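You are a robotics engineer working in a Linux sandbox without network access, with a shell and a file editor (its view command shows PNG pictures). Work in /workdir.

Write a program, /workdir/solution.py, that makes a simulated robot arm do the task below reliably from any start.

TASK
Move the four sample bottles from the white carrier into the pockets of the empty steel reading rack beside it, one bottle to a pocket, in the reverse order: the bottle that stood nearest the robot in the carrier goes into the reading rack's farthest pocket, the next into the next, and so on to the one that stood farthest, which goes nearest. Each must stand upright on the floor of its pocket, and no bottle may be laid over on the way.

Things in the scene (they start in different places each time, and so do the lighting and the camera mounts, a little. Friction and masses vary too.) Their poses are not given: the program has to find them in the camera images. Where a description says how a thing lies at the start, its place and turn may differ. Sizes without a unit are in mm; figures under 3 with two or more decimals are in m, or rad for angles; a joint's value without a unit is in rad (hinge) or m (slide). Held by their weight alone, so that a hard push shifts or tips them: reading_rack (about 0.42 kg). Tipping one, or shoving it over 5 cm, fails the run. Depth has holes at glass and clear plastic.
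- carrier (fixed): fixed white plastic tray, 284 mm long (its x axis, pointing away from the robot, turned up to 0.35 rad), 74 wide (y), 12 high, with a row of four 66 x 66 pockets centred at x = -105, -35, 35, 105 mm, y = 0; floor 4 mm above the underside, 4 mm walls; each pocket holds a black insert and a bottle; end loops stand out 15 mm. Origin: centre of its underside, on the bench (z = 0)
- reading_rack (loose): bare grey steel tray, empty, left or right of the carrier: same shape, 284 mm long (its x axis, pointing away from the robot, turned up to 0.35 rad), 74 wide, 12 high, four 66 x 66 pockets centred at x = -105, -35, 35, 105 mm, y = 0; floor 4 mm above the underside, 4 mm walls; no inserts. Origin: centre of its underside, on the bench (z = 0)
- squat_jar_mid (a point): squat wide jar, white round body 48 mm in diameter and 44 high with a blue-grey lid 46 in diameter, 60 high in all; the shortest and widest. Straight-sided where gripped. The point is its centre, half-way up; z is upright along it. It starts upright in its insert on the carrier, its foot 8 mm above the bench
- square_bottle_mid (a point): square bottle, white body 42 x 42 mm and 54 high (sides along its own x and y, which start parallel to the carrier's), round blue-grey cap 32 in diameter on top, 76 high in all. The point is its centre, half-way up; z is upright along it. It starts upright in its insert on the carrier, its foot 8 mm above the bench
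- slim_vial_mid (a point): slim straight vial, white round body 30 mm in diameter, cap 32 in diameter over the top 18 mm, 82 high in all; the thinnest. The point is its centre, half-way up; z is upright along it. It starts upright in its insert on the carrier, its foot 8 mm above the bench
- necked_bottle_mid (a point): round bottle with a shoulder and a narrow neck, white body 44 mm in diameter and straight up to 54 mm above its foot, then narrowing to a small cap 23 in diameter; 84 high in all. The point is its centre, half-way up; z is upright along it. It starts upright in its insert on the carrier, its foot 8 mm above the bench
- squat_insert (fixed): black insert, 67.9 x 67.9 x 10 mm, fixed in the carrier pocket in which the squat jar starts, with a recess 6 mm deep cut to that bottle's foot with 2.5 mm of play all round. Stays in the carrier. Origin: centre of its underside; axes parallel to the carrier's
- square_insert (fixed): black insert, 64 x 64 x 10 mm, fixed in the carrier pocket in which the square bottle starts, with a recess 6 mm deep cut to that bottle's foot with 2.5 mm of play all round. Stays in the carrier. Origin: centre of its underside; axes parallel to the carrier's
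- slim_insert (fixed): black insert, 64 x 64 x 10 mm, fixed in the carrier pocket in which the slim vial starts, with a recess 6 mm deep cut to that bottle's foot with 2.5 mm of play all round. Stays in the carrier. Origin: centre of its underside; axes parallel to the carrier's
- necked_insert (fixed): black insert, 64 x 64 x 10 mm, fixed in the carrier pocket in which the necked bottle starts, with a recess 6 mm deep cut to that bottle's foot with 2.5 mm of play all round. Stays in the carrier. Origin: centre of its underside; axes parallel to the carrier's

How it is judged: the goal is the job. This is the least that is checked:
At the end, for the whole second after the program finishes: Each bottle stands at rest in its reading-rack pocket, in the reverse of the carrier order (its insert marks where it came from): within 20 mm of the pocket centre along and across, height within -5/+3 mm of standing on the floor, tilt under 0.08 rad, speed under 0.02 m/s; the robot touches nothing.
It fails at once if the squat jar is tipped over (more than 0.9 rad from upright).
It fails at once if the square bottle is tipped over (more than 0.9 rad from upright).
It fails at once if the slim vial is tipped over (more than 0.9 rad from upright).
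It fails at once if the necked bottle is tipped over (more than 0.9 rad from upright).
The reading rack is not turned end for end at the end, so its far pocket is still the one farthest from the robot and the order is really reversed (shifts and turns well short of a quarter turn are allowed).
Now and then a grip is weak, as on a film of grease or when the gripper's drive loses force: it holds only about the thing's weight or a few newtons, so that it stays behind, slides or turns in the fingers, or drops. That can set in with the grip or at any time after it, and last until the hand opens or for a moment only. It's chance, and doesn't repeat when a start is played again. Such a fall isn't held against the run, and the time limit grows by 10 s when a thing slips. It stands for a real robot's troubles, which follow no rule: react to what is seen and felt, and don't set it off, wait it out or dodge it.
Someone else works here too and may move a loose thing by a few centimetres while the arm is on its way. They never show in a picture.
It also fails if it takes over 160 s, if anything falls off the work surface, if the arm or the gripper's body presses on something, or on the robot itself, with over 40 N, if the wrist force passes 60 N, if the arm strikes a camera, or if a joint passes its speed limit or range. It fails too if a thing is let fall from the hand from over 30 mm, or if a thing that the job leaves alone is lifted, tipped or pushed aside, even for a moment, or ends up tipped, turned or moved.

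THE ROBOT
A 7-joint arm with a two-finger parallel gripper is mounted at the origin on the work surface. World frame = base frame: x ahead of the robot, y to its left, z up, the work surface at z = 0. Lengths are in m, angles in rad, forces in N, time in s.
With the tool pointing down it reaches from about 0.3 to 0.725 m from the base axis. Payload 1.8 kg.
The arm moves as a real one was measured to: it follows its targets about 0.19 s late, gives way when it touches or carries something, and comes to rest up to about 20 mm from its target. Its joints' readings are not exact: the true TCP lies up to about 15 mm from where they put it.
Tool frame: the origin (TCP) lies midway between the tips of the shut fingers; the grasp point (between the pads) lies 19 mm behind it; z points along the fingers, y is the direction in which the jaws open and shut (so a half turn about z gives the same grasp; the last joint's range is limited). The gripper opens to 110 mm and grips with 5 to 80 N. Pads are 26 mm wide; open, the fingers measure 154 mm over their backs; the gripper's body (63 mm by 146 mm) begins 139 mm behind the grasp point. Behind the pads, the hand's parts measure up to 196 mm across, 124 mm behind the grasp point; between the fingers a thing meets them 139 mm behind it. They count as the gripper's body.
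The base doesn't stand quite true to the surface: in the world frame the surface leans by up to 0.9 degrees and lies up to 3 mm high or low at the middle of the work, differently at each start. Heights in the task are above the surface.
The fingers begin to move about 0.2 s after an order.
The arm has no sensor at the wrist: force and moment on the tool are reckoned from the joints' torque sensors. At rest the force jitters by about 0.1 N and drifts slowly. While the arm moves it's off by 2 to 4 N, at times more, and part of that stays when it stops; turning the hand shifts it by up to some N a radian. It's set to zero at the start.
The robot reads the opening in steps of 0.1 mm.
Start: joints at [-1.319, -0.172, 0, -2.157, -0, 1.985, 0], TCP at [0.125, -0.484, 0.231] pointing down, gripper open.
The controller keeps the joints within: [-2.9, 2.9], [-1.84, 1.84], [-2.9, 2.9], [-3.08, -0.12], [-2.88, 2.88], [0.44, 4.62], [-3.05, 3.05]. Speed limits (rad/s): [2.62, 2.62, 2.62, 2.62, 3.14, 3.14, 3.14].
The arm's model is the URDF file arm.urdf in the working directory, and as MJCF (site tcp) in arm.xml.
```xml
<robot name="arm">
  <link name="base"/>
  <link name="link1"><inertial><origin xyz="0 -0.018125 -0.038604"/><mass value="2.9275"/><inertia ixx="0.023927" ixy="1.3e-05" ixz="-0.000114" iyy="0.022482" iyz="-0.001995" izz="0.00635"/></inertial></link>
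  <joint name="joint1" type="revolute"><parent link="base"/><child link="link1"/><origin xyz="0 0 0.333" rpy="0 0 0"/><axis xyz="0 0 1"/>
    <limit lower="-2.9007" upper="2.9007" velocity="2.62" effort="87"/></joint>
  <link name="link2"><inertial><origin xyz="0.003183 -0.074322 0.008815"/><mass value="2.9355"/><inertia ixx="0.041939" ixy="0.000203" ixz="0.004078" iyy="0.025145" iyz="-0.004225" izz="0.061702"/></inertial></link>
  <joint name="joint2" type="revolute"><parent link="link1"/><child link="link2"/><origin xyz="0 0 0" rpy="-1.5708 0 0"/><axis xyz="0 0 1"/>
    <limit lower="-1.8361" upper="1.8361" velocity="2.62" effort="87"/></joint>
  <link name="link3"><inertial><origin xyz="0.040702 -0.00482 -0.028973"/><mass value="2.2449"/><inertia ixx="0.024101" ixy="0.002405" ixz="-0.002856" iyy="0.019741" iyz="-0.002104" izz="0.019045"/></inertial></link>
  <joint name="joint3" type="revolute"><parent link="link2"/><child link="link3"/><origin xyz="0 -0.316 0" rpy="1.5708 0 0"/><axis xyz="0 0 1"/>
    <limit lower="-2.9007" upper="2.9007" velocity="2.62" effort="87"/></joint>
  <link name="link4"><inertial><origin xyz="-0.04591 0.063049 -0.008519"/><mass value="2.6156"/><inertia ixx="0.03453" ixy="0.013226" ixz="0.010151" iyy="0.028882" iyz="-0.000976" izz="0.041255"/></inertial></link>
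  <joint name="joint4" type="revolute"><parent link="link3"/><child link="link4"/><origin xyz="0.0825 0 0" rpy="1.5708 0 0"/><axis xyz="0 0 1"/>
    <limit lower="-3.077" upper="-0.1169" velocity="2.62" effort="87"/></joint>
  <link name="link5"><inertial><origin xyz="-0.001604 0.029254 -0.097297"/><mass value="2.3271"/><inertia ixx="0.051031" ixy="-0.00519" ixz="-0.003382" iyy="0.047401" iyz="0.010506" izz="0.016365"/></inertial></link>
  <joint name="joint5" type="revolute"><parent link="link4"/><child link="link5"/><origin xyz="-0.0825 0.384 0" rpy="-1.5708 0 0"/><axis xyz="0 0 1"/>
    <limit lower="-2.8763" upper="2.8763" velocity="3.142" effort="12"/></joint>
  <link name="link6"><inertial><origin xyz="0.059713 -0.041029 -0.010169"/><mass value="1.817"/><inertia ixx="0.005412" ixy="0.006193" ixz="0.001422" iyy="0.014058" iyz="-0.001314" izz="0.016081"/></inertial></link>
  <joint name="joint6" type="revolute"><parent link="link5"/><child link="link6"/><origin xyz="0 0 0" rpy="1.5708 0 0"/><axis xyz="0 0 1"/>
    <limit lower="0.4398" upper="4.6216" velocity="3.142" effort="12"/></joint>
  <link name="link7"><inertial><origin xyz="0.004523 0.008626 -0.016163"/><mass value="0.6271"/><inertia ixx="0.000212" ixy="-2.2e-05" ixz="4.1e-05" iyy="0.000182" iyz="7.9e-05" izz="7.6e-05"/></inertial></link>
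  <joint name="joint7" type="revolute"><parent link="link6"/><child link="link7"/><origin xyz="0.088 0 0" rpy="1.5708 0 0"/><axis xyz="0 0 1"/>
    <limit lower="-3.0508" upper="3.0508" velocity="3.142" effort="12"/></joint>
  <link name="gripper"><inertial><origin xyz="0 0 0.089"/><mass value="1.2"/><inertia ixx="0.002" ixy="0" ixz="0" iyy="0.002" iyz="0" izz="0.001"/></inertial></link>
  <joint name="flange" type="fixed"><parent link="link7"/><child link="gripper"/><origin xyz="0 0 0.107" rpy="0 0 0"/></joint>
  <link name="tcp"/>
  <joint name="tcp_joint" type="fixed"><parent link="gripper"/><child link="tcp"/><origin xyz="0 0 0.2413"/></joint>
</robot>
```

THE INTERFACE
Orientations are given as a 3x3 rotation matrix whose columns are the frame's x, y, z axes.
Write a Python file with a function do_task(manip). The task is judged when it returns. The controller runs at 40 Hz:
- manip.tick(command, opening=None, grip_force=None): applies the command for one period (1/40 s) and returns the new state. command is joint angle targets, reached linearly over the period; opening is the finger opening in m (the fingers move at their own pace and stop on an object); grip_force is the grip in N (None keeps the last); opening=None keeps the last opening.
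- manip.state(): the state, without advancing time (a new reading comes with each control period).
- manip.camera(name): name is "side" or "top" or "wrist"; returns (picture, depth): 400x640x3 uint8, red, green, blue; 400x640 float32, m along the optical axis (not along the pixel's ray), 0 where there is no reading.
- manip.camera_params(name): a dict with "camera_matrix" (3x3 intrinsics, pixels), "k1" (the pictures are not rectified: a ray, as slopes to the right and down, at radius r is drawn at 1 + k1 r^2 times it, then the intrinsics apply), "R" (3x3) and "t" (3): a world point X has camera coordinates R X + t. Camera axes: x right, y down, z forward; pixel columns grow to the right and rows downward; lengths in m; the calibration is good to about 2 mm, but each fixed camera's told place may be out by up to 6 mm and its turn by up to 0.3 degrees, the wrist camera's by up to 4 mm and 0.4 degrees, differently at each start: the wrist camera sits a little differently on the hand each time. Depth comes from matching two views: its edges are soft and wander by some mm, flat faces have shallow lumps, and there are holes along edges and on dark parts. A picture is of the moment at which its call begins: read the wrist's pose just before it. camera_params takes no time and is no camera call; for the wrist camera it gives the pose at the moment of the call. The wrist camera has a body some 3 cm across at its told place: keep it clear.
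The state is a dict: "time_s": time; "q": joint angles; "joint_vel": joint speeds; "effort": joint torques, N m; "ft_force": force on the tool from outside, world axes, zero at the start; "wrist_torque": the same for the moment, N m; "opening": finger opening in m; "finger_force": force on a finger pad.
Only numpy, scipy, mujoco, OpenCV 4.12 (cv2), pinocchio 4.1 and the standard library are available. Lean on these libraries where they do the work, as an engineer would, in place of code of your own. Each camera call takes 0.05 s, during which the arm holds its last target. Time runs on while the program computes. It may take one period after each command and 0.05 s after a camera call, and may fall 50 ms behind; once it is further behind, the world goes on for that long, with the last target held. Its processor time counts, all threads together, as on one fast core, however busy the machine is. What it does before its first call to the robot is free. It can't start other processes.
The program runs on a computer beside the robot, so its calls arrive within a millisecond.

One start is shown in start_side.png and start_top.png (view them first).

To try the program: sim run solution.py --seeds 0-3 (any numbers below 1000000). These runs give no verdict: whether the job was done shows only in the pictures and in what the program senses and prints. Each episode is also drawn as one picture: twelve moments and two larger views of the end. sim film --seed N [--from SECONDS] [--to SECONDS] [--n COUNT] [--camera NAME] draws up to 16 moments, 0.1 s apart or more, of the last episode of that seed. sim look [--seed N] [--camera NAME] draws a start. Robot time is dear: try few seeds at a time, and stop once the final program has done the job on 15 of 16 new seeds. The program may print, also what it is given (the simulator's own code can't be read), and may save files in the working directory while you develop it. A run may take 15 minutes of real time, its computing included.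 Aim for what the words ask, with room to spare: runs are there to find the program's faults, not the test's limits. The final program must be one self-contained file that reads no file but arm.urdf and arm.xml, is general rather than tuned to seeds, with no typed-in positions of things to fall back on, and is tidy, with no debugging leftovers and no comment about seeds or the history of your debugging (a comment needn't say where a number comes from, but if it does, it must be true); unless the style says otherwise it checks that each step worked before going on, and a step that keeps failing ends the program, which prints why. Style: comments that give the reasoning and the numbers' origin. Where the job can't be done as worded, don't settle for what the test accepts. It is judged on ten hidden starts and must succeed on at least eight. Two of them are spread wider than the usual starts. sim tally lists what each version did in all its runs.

```bash
cd /workdir; ls -la; cat arm.xml; sim --help; nproc
```

View /workdir/start_side.png

View /workdir/start_top.png

```text
total 684
drwxr-xr-x  3 agent agent   4096 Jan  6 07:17 .
drwxr-xr-x 23 root  root    4096 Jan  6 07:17 ..
-rw-r--r--  1 agent agent   3548 Jan  1  1970 arm.urdf
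-rw-r--r--  1 agent agent   2521 Jan  1  1970 arm.xml
drwxr-xr-x  2 agent agent   4096 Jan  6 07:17 pics
-rw-r--r--  1 agent agent 345877 Jan  1  1970 start_side.png
-rw-r--r--  1 agent agent 329727 Jan  1  1970 start_top.png
<mujoco model="arm">
  <compiler angle="radian" eulerseq="XYZ"/>
  <worldbody>
    <body name="link1" pos="0 0 0.333" euler="0 0 0">
      <joint name="joint1" axis="0 0 1" range="-2.9007 2.9007" armature="0.0796"/>
      <inertial pos="0 -0.018125 -0.038604" mass="2.9275" fullinertia="0.023927 0.022482 0.00635 1.3e-05 -0.000114 -0.001995"/>
      <body name="link2" pos="0 0 0" euler="-1.5708 0 0">
        <joint name="joint2" axis="0 0 1" range="-1.8361 1.8361" armature="0.0638"/>
        <inertial pos="0.003183 -0.074322 0.008815" mass="2.9355" fullinertia="0.041939 0.025145 0.061702 0.000203 0.004078 -0.004225"/>
        <body name="link3" pos="0 -0.316 0" euler="1.5708 0 0">
          <joint name="joint3" axis="0 0 1" range="-2.9007 2.9007" armature="0.0486"/>
          <inertial pos="0.040702 -0.00482 -0.028973" mass="2.2449" fullinertia="0.024101 0.019741 0.019045 0.002405 -0.002856 -0.002104"/>
          <body name="link4" pos="0.0825 0 0" euler="1.5708 0 0">
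            <joint name="joint4" axis="0 0 1" range="-3.077 -0.1169" armature="0.003"/>
            <inertial pos="-0.04591 0.063049 -0.008519" mass="2.6156" fullinertia="0.03453 0.028882 0.041255 0.013226 0.010151 -0.000976"/>
            <body name="link5" pos="-0.0825 0.384 0" euler="-1.5708 0 0">
              <joint name="joint5" axis="0 0 1" range="-2.8763 2.8763" armature="0.0366"/>
              <inertial pos="-0.001604 0.029254 -0.097297" mass="2.3271" fullinertia="0.051031 0.047401 0.016365 -0.00519 -0.003382 0.010506"/>
              <body name="link6" pos="0 0 0" euler="1.5708 0 0">
                <joint name="joint6" axis="0 0 1" range="0.4398 4.6216" armature="0.018"/>
                <inertial pos="0.059713 -0.041029 -0.010169" mass="1.817" fullinertia="0.005412 0.014058 0.016081 0.006193 0.001422 -0.001314"/>
                <body name="link7" pos="0.088 0 0" euler="1.5708 0 0">
                  <joint name="joint7" axis="0 0 1" range="-3.0508 3.0508" armature="0.0182"/>
                  <inertial pos="0.004523 0.008626 -0.016163" mass="0.6271" fullinertia="0.000212 0.000182 7.6e-05 -2.2e-05 4.1e-05 7.9e-05"/>
                  <body name="gripper" pos="0 0 0.107" euler="0 0 0">
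                    <inertial pos="0 0 0.089" mass="1.2" diaginertia="0.002 0.002 0.001"/>
                    <site name="tcp" pos="0 0 0.2413"/>
                  </body>
                </body>
              </body>
            </body>
          </body>
        </body>
      </body>
    </body>
  </worldbody>
</mujoco>usage: sim [-h] {run,look,film,tally} ...

positional arguments:
  {run,look,film,tally}

options:
  -h, --help            show this help message and exit
4
```

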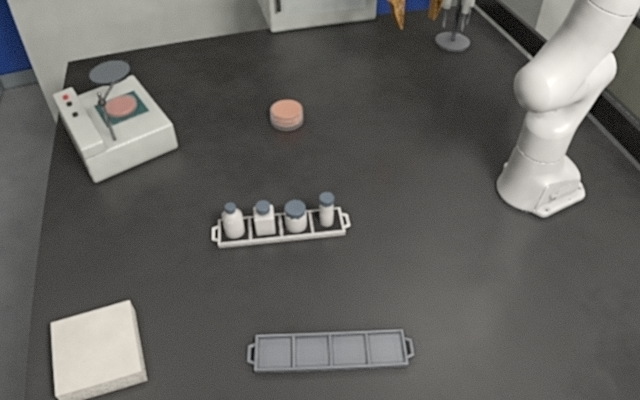

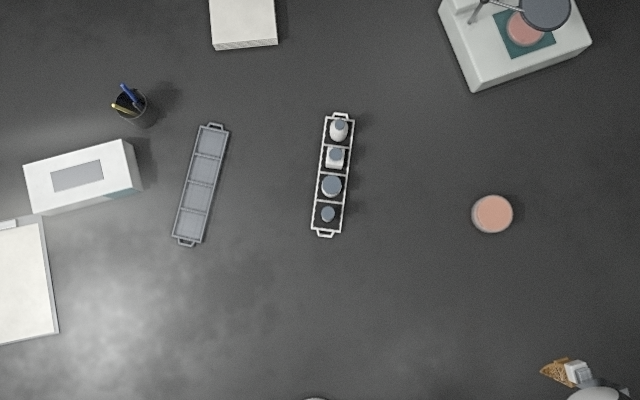

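```bash
cd /workdir; for c in run look film tally; do sim $c --help; done; ls pics; for s in 1 2 3 4 5 6; do sim look --seed $s --camera top; done; sim look --seed 1 --camera wrist; python3 -c "import matplotlib; print(matplotlib.__version__)"
```

```text
usage: sim run [-h] [--seeds SEEDS] [--film] program

positional arguments:
  program

options:
  -h, --help     show this help message and exit
  --seeds SEEDS
  --film
usage: sim look [-h] [--seed SEED] [--camera CAMERA]

options:
  -h, --help       show this help message and exit
  --seed SEED
  --camera CAMERA
usage: sim film [-h] [--seed SEED] [--from START] [--to STOP] [--n N]
                [--camera CAMERA]

options:
  -h, --help       show this help message and exit
  --seed SEED
  --from START
  --to STOP
  --n N
  --camera CAMERA
usage: sim tally [-h] [program]

positional arguments:
  program

options:
  -h, --help  show this help message and exit
picture: /workdir/pics/look_1.png
picture: /workdir/pics/look_2.png
picture: /workdir/pics/look_3.png
picture: /workdir/pics/look_4.png
picture: /workdir/pics/look_5.png
picture: /workdir/pics/look_6.png
picture: /workdir/pics/look_7.png
Traceback (most recent call last):
  File "<string>", line 1, in <module>
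    import matplotlib; print(matplotlib.__version__)
    ^^^^^^^^^^^^^^^^^
ModuleNotFoundError: No module named 'matplotlib'
```

```bash
cd /workdir; python3 -c "
import cv2,numpy as np
ims=[cv2.imread(f'pics/look_{i}.png') for i in range(1,8)]
print([i.shape for i in ims])
cv2.imwrite('m.png',np.vstack([np.hstack(ims[0:2]),np.hstack(ims[2:4]),np.hstack(ims[4:6])]))"
```

View /workdir/m.png

View /workdir/pics/look_7.png

```text
[(400, 640, 3), (400, 640, 3), (400, 640, 3), (400, 640, 3), (400, 640, 3), (400, 640, 3), (400, 640, 3)]
```

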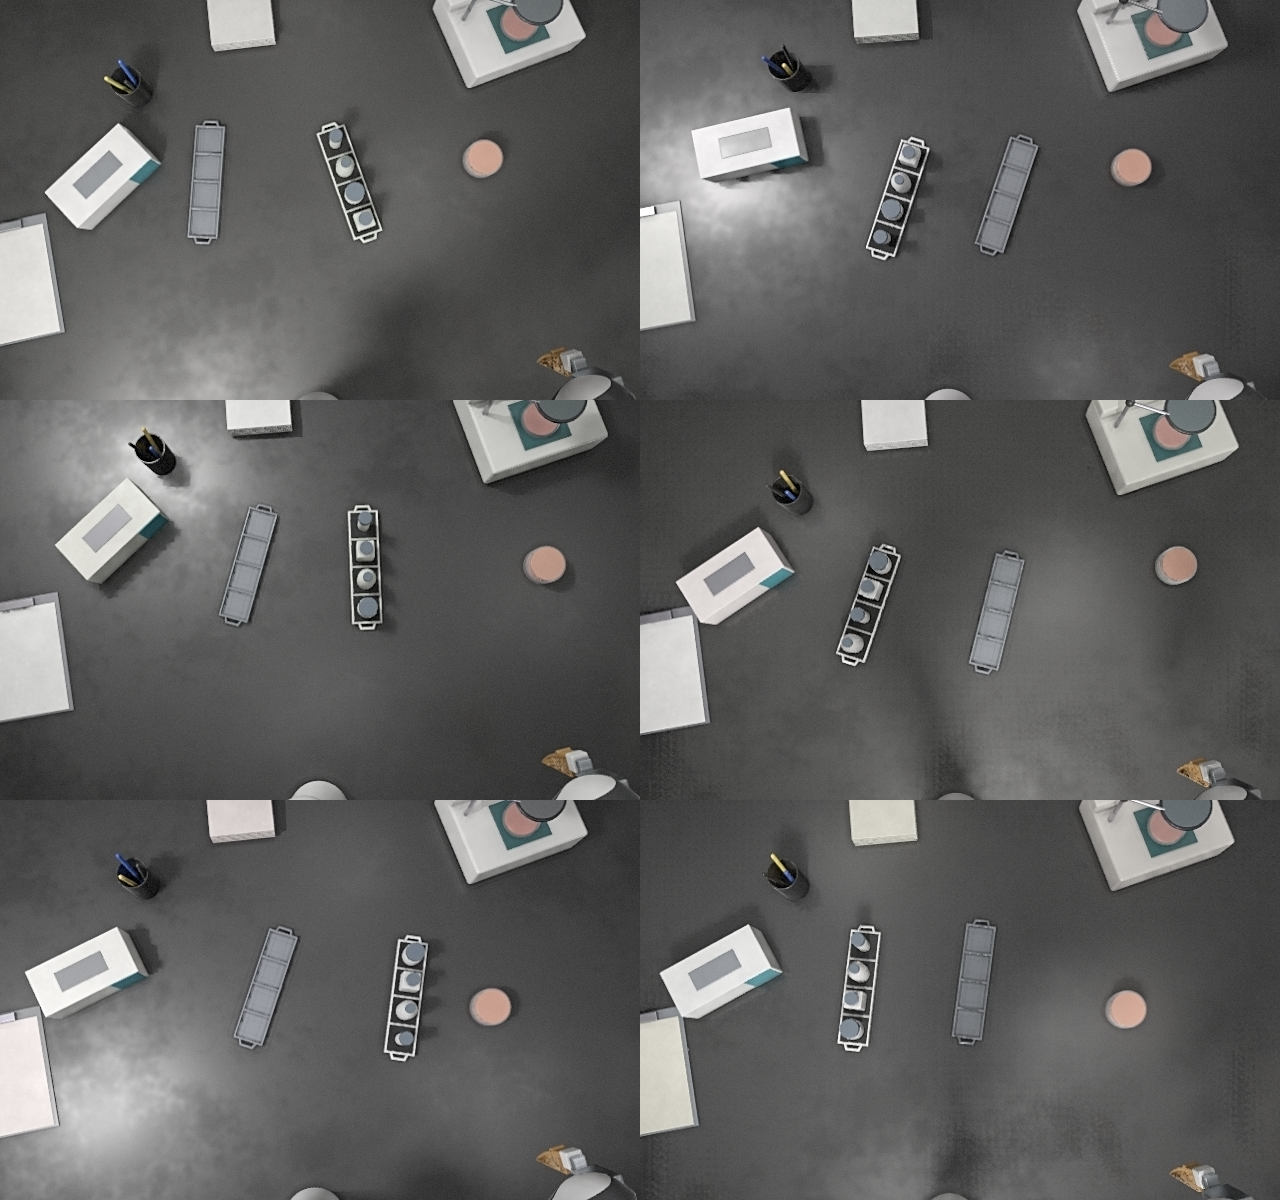

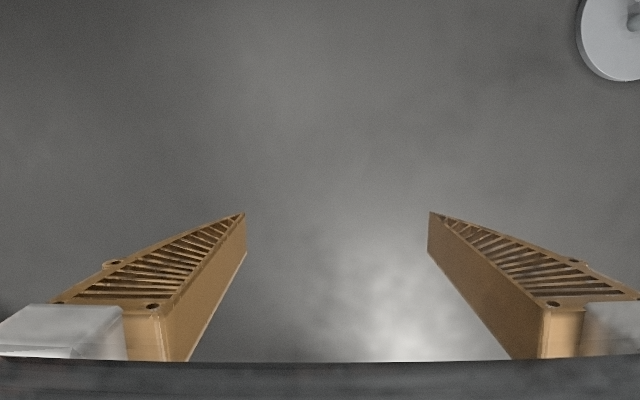

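```bash
cd /workdir; mkdir -p d; cat > p0.py <<'E'
import numpy as np, pickle, time, os
def do_task(m):
    out={}
    for c in ['top','side','wrist']:
        p=m.camera_params(c); i,d=m.camera(c); out[c]=(i,d,p)
    out['s']=m.state()
    n=len([f for f in os.listdir('d') if f.startswith('s0_')])
    pickle.dump(out,open(f'd/s0_{time.time_ns()}.pkl','wb'))
    np.set_printoptions(precision=4,suppress=True)
    for c in ['top','side','wrist']:
        p=out[c][2]; print(c,p, -np.array(p['R']).T@p['t'])
    print(out['s'])
E
time sim run p0.py --seeds 1; ls d pics
```

```text
seed 1: ran (1.45 s)
  peaks (forces smoothed over 0.04 s; joint_speed as a share of its limit): {'wrist_N': 0.07, 'joint_speed': 0.0}
  printed:
    top {'camera_matrix': array([[502.6974,   0.    , 326.3914],
           [  0.    , 502.6974, 203.0493],
           [  0.    ,   0.    ,   1.    ]]), 'k1': -0.023538938643808884, 'R': array([[-0.0204, -0.9998, -0.0008],
           [-0.9951,  0.0204, -0.0972],
           [ 0.0972, -0.0012, -0.9953]]), 't': array([-0.0133,  0.519 ,  1.2104])} [ 0.3986 -0.0225  1.2551]
    side {'camera_matrix': array([[514.3783,   0.    , 319.7947],
           [  0.    , 514.3783, 200.1967],
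           [  0.    ,   0.    ,   1.    ]]), 'k1': -0.15097356638218512, 'R': array([[-0.9624,  0.2715, -0.0034],
           [ 0.1997,  0.6992, -0.6865],
           [-0.184 , -0.6613, -0.7272]]), 't': array([ 0.5057, -0.0448,  1.2762])} [0.7305 0.738  0.8989]
    wrist {'camera_matrix': array([[379.9113,   0.    , 320.3329],
           [  0.    , 379.9113, 195.9159],
           [  0.    ,   0.    ,   1.    ]]), 'k1': -0.06113202328302393, 'R': array([[-0.9685, -0.2491,  0.0001],
           [-0.244 ,  0.949 ,  0.1994],
           [-0.0498,  0.1931, -0.9799]]), 't': array([0.0119, 0.4638, 0.5544])} [ 0.1524 -0.5443  0.4507]
    {'time_s': 0.15, 'q': array([-1.319 , -0.1707, -0.    , -2.1583, -0.    ,  1.9853,  0.    ]), 'joint_vel': array([-0.0004, -0.0001, -0.0007,  0.001 , -0.0011,  0.0002,  0.0006]), 'effort': array([  0.3762, -27.0373,   0.3117,  25.3488,   0.7986,   2.6404,
             0.0088]), 'ft_force': array([ 0.042 ,  0.0046, -0.0192]), 'wrist_torque': array([-0.0007,  0.0016, -0.0115]), 'finger_force': 0.0, 'opening': 0.110476}
1 run
d:
s0_1799219905141752135.pkl

pics:
look_1.png
look_2.png
look_3.png
look_4.png
look_5.png
look_6.png
look_7.png

real	0m1.787s
user	0m0.025s
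sys	0m0.004s
```

```bash
cd /workdir; sim run p0.py --seeds 2-5 >/dev/null; cat > v0.py <<'E'
import numpy as np,cv2,pickle,glob,mujoco
np.set_printoptions(precision=4,suppress=True)
def cloud(d,p):
    K=p['camera_matrix'];v,u=np.mgrid[:400,:640]
    n=cv2.undistortPoints(np.stack([u,v],-1).reshape(-1,1,2).astype(float),K,np.array([p['k1'],0,0,0])).reshape(400,640,2)
    P=np.dstack([n*d[...,None],d]); return (P-p['t'])@p['R']
if __name__=='__main__':
  m=mujoco.MjModel.from_xml_path('arm.xml');D=mujoco.MjData(m)
  fs=sorted(glob.glob('d/s0_*'))
  for f in fs:
    o=pickle.load(open(f,'rb'))
    D.qpos[:]=o['s']['q'];mujoco.mj_kinematics(m,D);R=D.site_xmat[0].reshape(3,3);t=D.site_xpos[0]
    p=o['wrist'][2];print(t,R.T@(-p['R'].T@p['t']-t),(R.T@p['R'].T).ravel(), p['camera_matrix'][0])
  print(R)
  o=pickle.load(open(fs[0],'rb'));rows=[]
  for c in ['top','side','wrist']:
    i,d,p=o[c];X=cloud(d,p);z=X[...,2]
    h=cv2.applyColorMap(np.clip((z+.01)/(.05 if c!='wrist' else .35)*255,0,255).astype('u1'),cv2.COLORMAP_TURBO);h[d==0]=0
    rows.append(np.hstack([i[...,::-1],h]))
  cv2.imwrite('m.png',np.vstack(rows))
E
python3 v0.py
```

View /workdir/m.png

```text
[ 0.1244 -0.4836  0.2299] [ 0.0652 -0.0119 -0.2209] [-0.0001 -0.9804 -0.1973  1.     -0.0001  0.0001 -0.0001 -0.1973  0.9804] [379.9113   0.     320.3329]
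[ 0.1244 -0.4836  0.2299] [ 0.0652 -0.0119 -0.2209] [-0.0001 -0.9804 -0.1972  1.     -0.0001  0.0001 -0.0001 -0.1972  0.9804] [379.9113   0.     320.3329]
[ 0.1244 -0.4836  0.2299] [ 0.0652 -0.0119 -0.2209] [-0.0001 -0.9804 -0.1973  1.     -0.0001  0.0001 -0.0001 -0.1973  0.9804] [379.9113   0.     320.3329]
[ 0.1244 -0.4836  0.2299] [ 0.0652 -0.0119 -0.2209] [-0.0001 -0.9804 -0.1972  1.     -0.0001  0.0001 -0.0001 -0.1972  0.9804] [379.9113   0.     320.3329]
[ 0.1244 -0.4836  0.2299] [ 0.0652 -0.0119 -0.2209] [-0.0001 -0.9804 -0.1973  1.     -0.0001  0.0001 -0.0001 -0.1973  0.9804] [379.9113   0.     320.3329]
[[ 0.2492 -0.9685 -0.0006]
 [-0.9685 -0.2492  0.0022]
 [-0.0022 -0.     -1.    ]]
```

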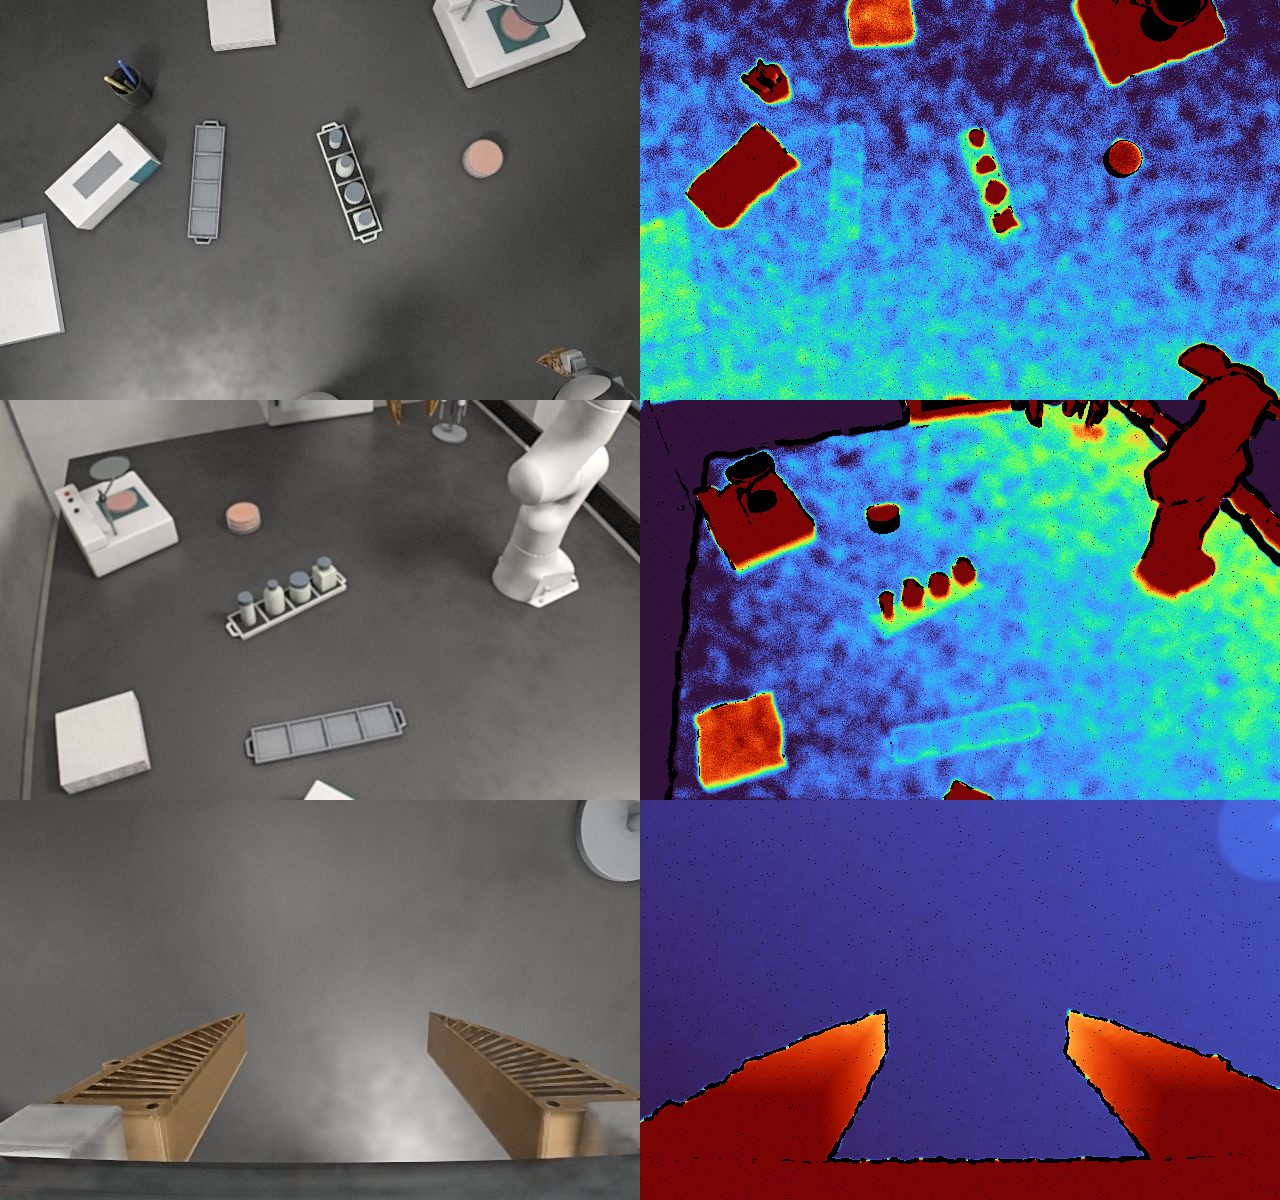

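```bash
cd /workdir; cat > v1.py <<'E'
from v0 import *
def proj(X,p):
    P=X@p['R'].T+p['t'];n=P[...,:2]/P[...,2:];n=n*(1+p['k1']*(n**2).sum(-1,keepdims=True));K=p['camera_matrix']
    return (n*K[0,0]+K[:2,2]).astype('f4')
rows=[]
for f in sorted(glob.glob('d/s0_*'))[:4]:
    o=pickle.load(open(f,'rb'));i,d,p=o['top'];X=cloud(d,p)[d>0];k=abs(X[:,2])<.02
    for _ in range(4):
        c=np.linalg.lstsq(np.c_[X[k,:2],np.ones(k.sum())],X[k,2],rcond=None)[0];r=X[:,2]-X[:,:2]@c[:2]-c[2];k=abs(r)<.006
    print(c,r[k].std())
    x,y=np.mgrid[.75:.3:-.001,.4:-.35:-.001];G=np.dstack([x,y,c[0]*x+c[1]*y+c[2]+.012]);uv=proj(G,p)
    rows.append(cv2.remap(i[...,::-1].copy(),uv,None,cv2.INTER_CUBIC))
cv2.imwrite('m.png',np.vstack([np.hstack(rows[:2]),np.hstack(rows[2:])]))
E
python3 v1.py
```

View /workdir/m.png

```text
[-0.0153  0.0034  0.0059] 0.0027805833977969127
[ 0.0136  0.0011 -0.0001] 0.002765251051180566
[ 0.0045  0.0112 -0.0008] 0.0027701901621516372
[-0.0022  0.0138 -0.0012] 0.0027547331853287767
```

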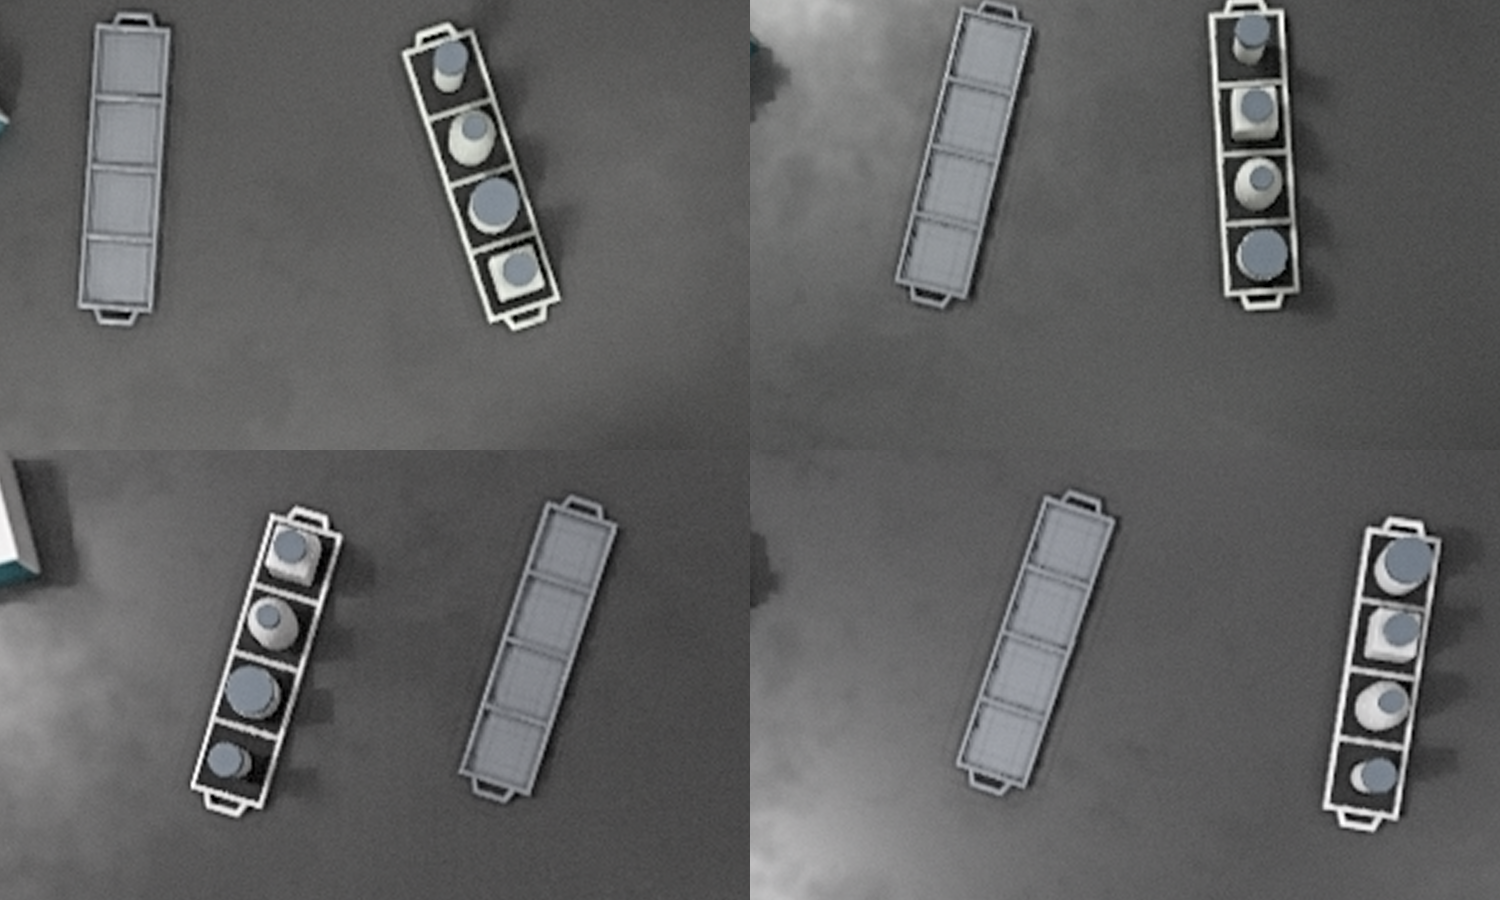

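```bash
cd /workdir; cat > lib0.py <<'E'
import numpy as np,cv2,mujoco,pickle,time
from scipy.spatial.transform import Rotation as Rot
np.set_printoptions(precision=4,suppress=True,linewidth=160)
M=mujoco.MjModel.from_xml_path('arm.xml');D=mujoco.MjData(M)
def fk(q):
    D.qpos[:]=q;mujoco.mj_kinematics(M,D);return D.site_xpos[0].copy(),D.site_xmat[0].reshape(3,3).copy()
def down(y): return np.array([[np.cos(y),np.sin(y),0],[np.sin(y),-np.cos(y),0],[0,0,-1]])
def ik(p,R,q):
    q=q.copy();q[2]=0;J=np.zeros((6,7));f=[0,1,3,4,5,6]
    for _ in range(30):
        a,B=fk(q);e=np.r_[p-a,Rot.from_matrix(R@B.T).as_rotvec()]
        if np.linalg.norm(e)<1e-5:break
        mujoco.mj_comPos(M,D);mujoco.mj_jacSite(M,D,J[:3],J[3:],0)
        dq=np.linalg.solve(J[:,f],e);q[f]+=dq*min(1,.3/abs(dq).max())
    return q
def cloud(d,p):
    K=p['camera_matrix'];v,u=np.mgrid[:400,:640]
    n=cv2.undistortPoints(np.stack([u,v],-1).reshape(-1,1,2).astype(float),K,np.array([p['k1'],0,0,0])).reshape(400,640,2)
    P=np.dstack([n*d[...,None],d]); return (P-p['t'])@p['R']
def proj(X,p):
    P=X@p['R'].T+p['t'];n=P[...,:2]/P[...,2:];n=n*(1+p['k1']*(n**2).sum(-1,keepdims=True));K=p['camera_matrix']
    return (n*K[0,0]+K[:2,2]).astype('f4')
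def trays(i,d,p):
    X=cloud(d,p)[d>0][::7];k=abs(X[:,2])<.02
    for _ in range(4):
        c=np.linalg.lstsq(np.c_[X[k,:2],np.ones(k.sum())],X[k,2],rcond=None)[0];r=X[:,2]-X[:,:2]@c[:2]-c[2];k=abs(r)<.006
    g=np.log(cv2.cvtColor(i,cv2.COLOR_RGB2GRAY).astype('f4')+10)
    s=.002;u,v=np.mgrid[-80:81,-28:29]*s
    T=np.zeros(u.shape,'f4')
    T=np.maximum(np.exp(-((abs(v)-.035)/.0025)**2)*(abs(u)<.142),np.exp(-(((u+.035)%.07-.035)/.0025)**2)*(abs(v)<.037)*(abs(u)<.15)).astype('f4')
    dog=lambda a:cv2.GaussianBlur(a,(0,0),.7)-cv2.GaussianBlur(a,(0,0),2)
    T=dog(T);res=[]
    u,v=np.mgrid[-190:191,-280:281]*s
    for th in np.arange(-.6,.61,.02):
        x=.5+u*np.cos(th)-v*np.sin(th);y=u*np.sin(th)+v*np.cos(th)
        a=dog(cv2.remap(g,proj(np.dstack([x,y,c[0]*x+c[1]*y+c[2]+.012]),p),None,cv2.INTER_LINEAR,borderMode=cv2.BORDER_REPLICATE))
        S=cv2.matchTemplate(np.tanh(a/.04),T,cv2.TM_CCOEFF_NORMED)
        for _ in range(3):
            _,b,_,(cx,cy)=cv2.minMaxLoc(S);res.append((b,x[cy+80,cx+28],y[cy+80,cx+28],th));S[max(cy-100,0):cy+100,max(cx-45,0):cx+45]=0
    res.sort(reverse=True);out=[]
    for r in res:
        if all(abs(r[2]-o[2])>.1 or abs(r[1]-o[1])>.25 for o in out):out.append(r)
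    return c,np.array(out[:3])
if __name__=='__main__':
  import glob
  for f in sorted(glob.glob('d/s0_*')):
    t=time.time();print(trays(*pickle.load(open(f,'rb'))['top'])[1],time.time()-t)
E
python3 lib0.py
cat lib0.py | sed '/^if __name__/,$d' > p1.py; cat >> p1.py <<'E'
def do_task(m):
    p=m.camera_params('top');i,d=m.camera('top');c,T=trays(i,d,p);X=cloud(d,p)
    h=[np.percentile(X[(np.hypot(X[...,0]-t[1],X[...,1]-t[2])<.05)&(d>0)][:,2],90) for t in T[:2]]
    C,Rk=(T[0],T[1]) if h[0]>h[1] else (T[1],T[0]);print(C,Rk)
    log=[];pics=[];st={'q':m.state()['q'].copy()};st['p'],_=fk(st['q']);st['y']=-1.319
    def tick(q,o=None):
        s=m.tick(q,o);log.append((q.copy(),s));return s
    def move(p,y,T,o=None,hold=1.2):
        n=int(T*40)
        for k in range(1,n+1):
            a=k/n;a=a**3*(10-15*a+6*a*a);st['q']=ik(st['p']+(p-st['p'])*a,down(st['y']+(y-st['y'])*a),st['q']);tick(st['q'],o)
        st['p']=p;st['y']=y
        for k in range(int(hold*40)):s=tick(st['q'],o)
        print(round(s['time_s'],2),'err',(fk(s['q'])[0]-p)*1e3,(s['q']-st['q'])*1e3,s['ft_force'])
    def snap():
        s=m.state();p=m.camera_params('wrist');pics.append((*m.camera('wrist'),p,s))
    def at(t,x,z): return np.array([t[1]+x*np.cos(t[3]),t[2]+x*np.sin(t[3]),z])
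    snap()
    move(np.array([.4,-.25,.25]),-.5,2,hold=.1)
    move(at(C,0,.2),C[3],2);snap()
    move(at(C,0,.13),C[3],1);snap()
    move(at(C,-.105,.125),C[3],1,.075);snap()
    move(at(C,.105,.125),C[3],2);snap()
    for dd in [[.002,0,0],[.002,0,0],[-.004,0,0],[0,.002,0],[0,.002,0],[0,-.004,0],[0,0,.002],[0,0,.002],[0,0,-.004]]:
        move(st['p']+dd,C[3],.2,hold=.7)
    move(at(Rk,0,.15),Rk[3],2.5);snap()
    move(at(Rk,0,.05),Rk[3],1.5);snap()
    move(at(Rk,.105,.04),Rk[3],1.5,.04);snap()
    move(at(Rk,-.105,.04),Rk[3],2,.0);snap()
    pickle.dump((log,pics,C,Rk,c),open(f'd/s1_{time.time_ns()}.pkl','wb'))
E
sim run p1.py --seeds 1
```

```text
[[ 0.6133  0.5828  0.2775 -0.06  ]
 [ 0.606   0.5751 -0.0805  0.32  ]
 [ 0.2128  0.8548 -0.3409  0.36  ]] 0.9121980667114258
[[ 0.5656  0.5984 -0.1043  0.06  ]
 [ 0.5301  0.5975  0.1882 -0.24  ]
 [ 0.1946  0.8575 -0.3509  0.34  ]] 0.8882865905761719
[[ 0.5948  0.5515 -0.1372 -0.32  ]
 [ 0.5798  0.5387  0.1345 -0.28  ]
 [ 0.2163  0.6175  0.4141  0.26  ]] 0.905066728591919
[[ 0.5854  0.5574  0.1158 -0.32  ]
 [ 0.5773  0.5275 -0.2313 -0.16  ]
 [ 0.2149  0.8602 -0.3495  0.36  ]] 0.877324104309082
[[ 0.5721  0.5111 -0.0892 -0.24  ]
 [ 0.5713  0.5253  0.2308 -0.3   ]
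 [ 0.1911  0.8607 -0.3451  0.36  ]] 0.8787441253662109
seed 1: ran (36.04 s, 0.94 s of it while the program computed)
  peaks (forces smoothed over 0.04 s; joint_speed as a share of its limit): {'wrist_N': 1.17, 'joint_speed': 0.31}
  printed:
    [ 0.606   0.5751 -0.0805  0.32  ] [ 0.6133  0.5828  0.2775 -0.06  ]
    3.14 err [-0.5315  1.9006 -5.7554] [ -0.7576 -19.5652   3.955  -38.1992   0.009   36.3057  28.6774] [1.316  4.8327 0.388 ]
    6.34 err [-7.7024  2.3483 -4.4762] [ -1.8023 -13.0974   3.9345 -26.8727   0.0072   6.2685  23.7024] [-0.2221  9.5164  1.0185]
    8.59 err [-3.1117  1.7859 -3.6935] [ -1.7974   9.6281   3.9323   6.8343   0.0043 -13.7386  23.6603] [0.6028 9.0514 1.6208]
    10.84 err [ 0.09    3.066  -4.6807] [ 16.505   23.6517 -10.7041  19.1836   0.0033 -16.7373  25.9104] [2.0069 8.6903 0.29  ]
    14.09 err [-2.1426 -3.0252 -4.6976] [  3.4732 -15.0208  -7.855  -39.0555   0.0058  37.1957 -22.814 ] [-0.0328  9.2485  0.1948]
    15.04 err [-2.3497 -3.151  -4.5978] [  3.2678 -15.8733  -7.8567 -40.1463   0.0106  37.3969 -22.9402] [-0.1084  9.6593 -0.0237]
    15.94 err [-2.3456 -3.297  -4.6048] [  3.056  -15.9204  -7.8551 -40.2659   0.0122  37.4093 -23.0565] [-0.3771  9.3341 -0.1855]
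    16.84 err [ 1.6696 -3.2937 -4.5811] [  3.4688  -2.9817  -7.8469 -19.9847   0.0055  30.0914 -22.6333] [-0.5112  9.2731 -0.2097]
    17.74 err [ 1.7857 -3.6358 -4.5871] [  2.9722  -2.5383  -7.8504 -19.3059   0.0061  29.8418 -23.0126] [ 0.0723  9.0748 -0.115 ]
    18.64 err [ 1.9306 -3.5817 -4.5862] [  3.0593  -2.1151  -7.8544 -18.643    0.0104  29.5985 -22.956 ] [0.4966 7.9619 0.3237]
    19.54 err [ 1.9332  0.4196 -4.5825] [  8.966   -2.9826  -7.8581 -19.9869   0.0112  30.0806 -17.0475] [0.4312 7.7502 0.3006]
    20.44 err [ 1.7273  0.4294 -6.6415] [  8.958   -1.132   -7.8559 -22.4113   0.0104  33.7639 -17.0505] [0.5641 7.738  0.2059]
    21.34 err [ 1.5294  0.4503 -8.5659] [  8.9617   0.6944  -7.8486 -24.4854   0.0083  36.9645 -17.0494] [0.5154 7.5166 0.2355]
    22.24 err [ 1.5292  0.4445 -4.5591] [  8.9573  -2.9837  -7.8518 -19.609    0.0061  28.4107 -17.0554] [0.5933 7.4523 0.3537]
    25.94 err [ 2.491  -0.2073 -9.6714] [  0.1621   7.322   -2.0187 -16.8152   0.0104  32.3913 -21.5926] [ 3.0491  6.8442 -0.0919]
    28.69 err [-2.1244 -2.4686 -2.2339] [  0.159    6.7166  -2.0195   7.7835   0.0065 -14.957  -21.3694] [1.9401 7.3523 0.7248]
    31.44 err [-2.5426  1.3927 -3.8521] [ 11.7782 -16.8439  -8.6679 -42.6282   0.0045  38.1014  25.5273] [ 1.6918  8.2214 -0.466 ]
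    34.69 err [ 2.6067 -1.8868 -7.0362] [  2.5285  29.1208  -7.0875  26.1474   0.0109 -15.2814 -22.9476] [ 3.0037  7.7262 -0.5302]
seed 1 drawn, picture: /workdir/pics/film_6_1.png
1 run
```

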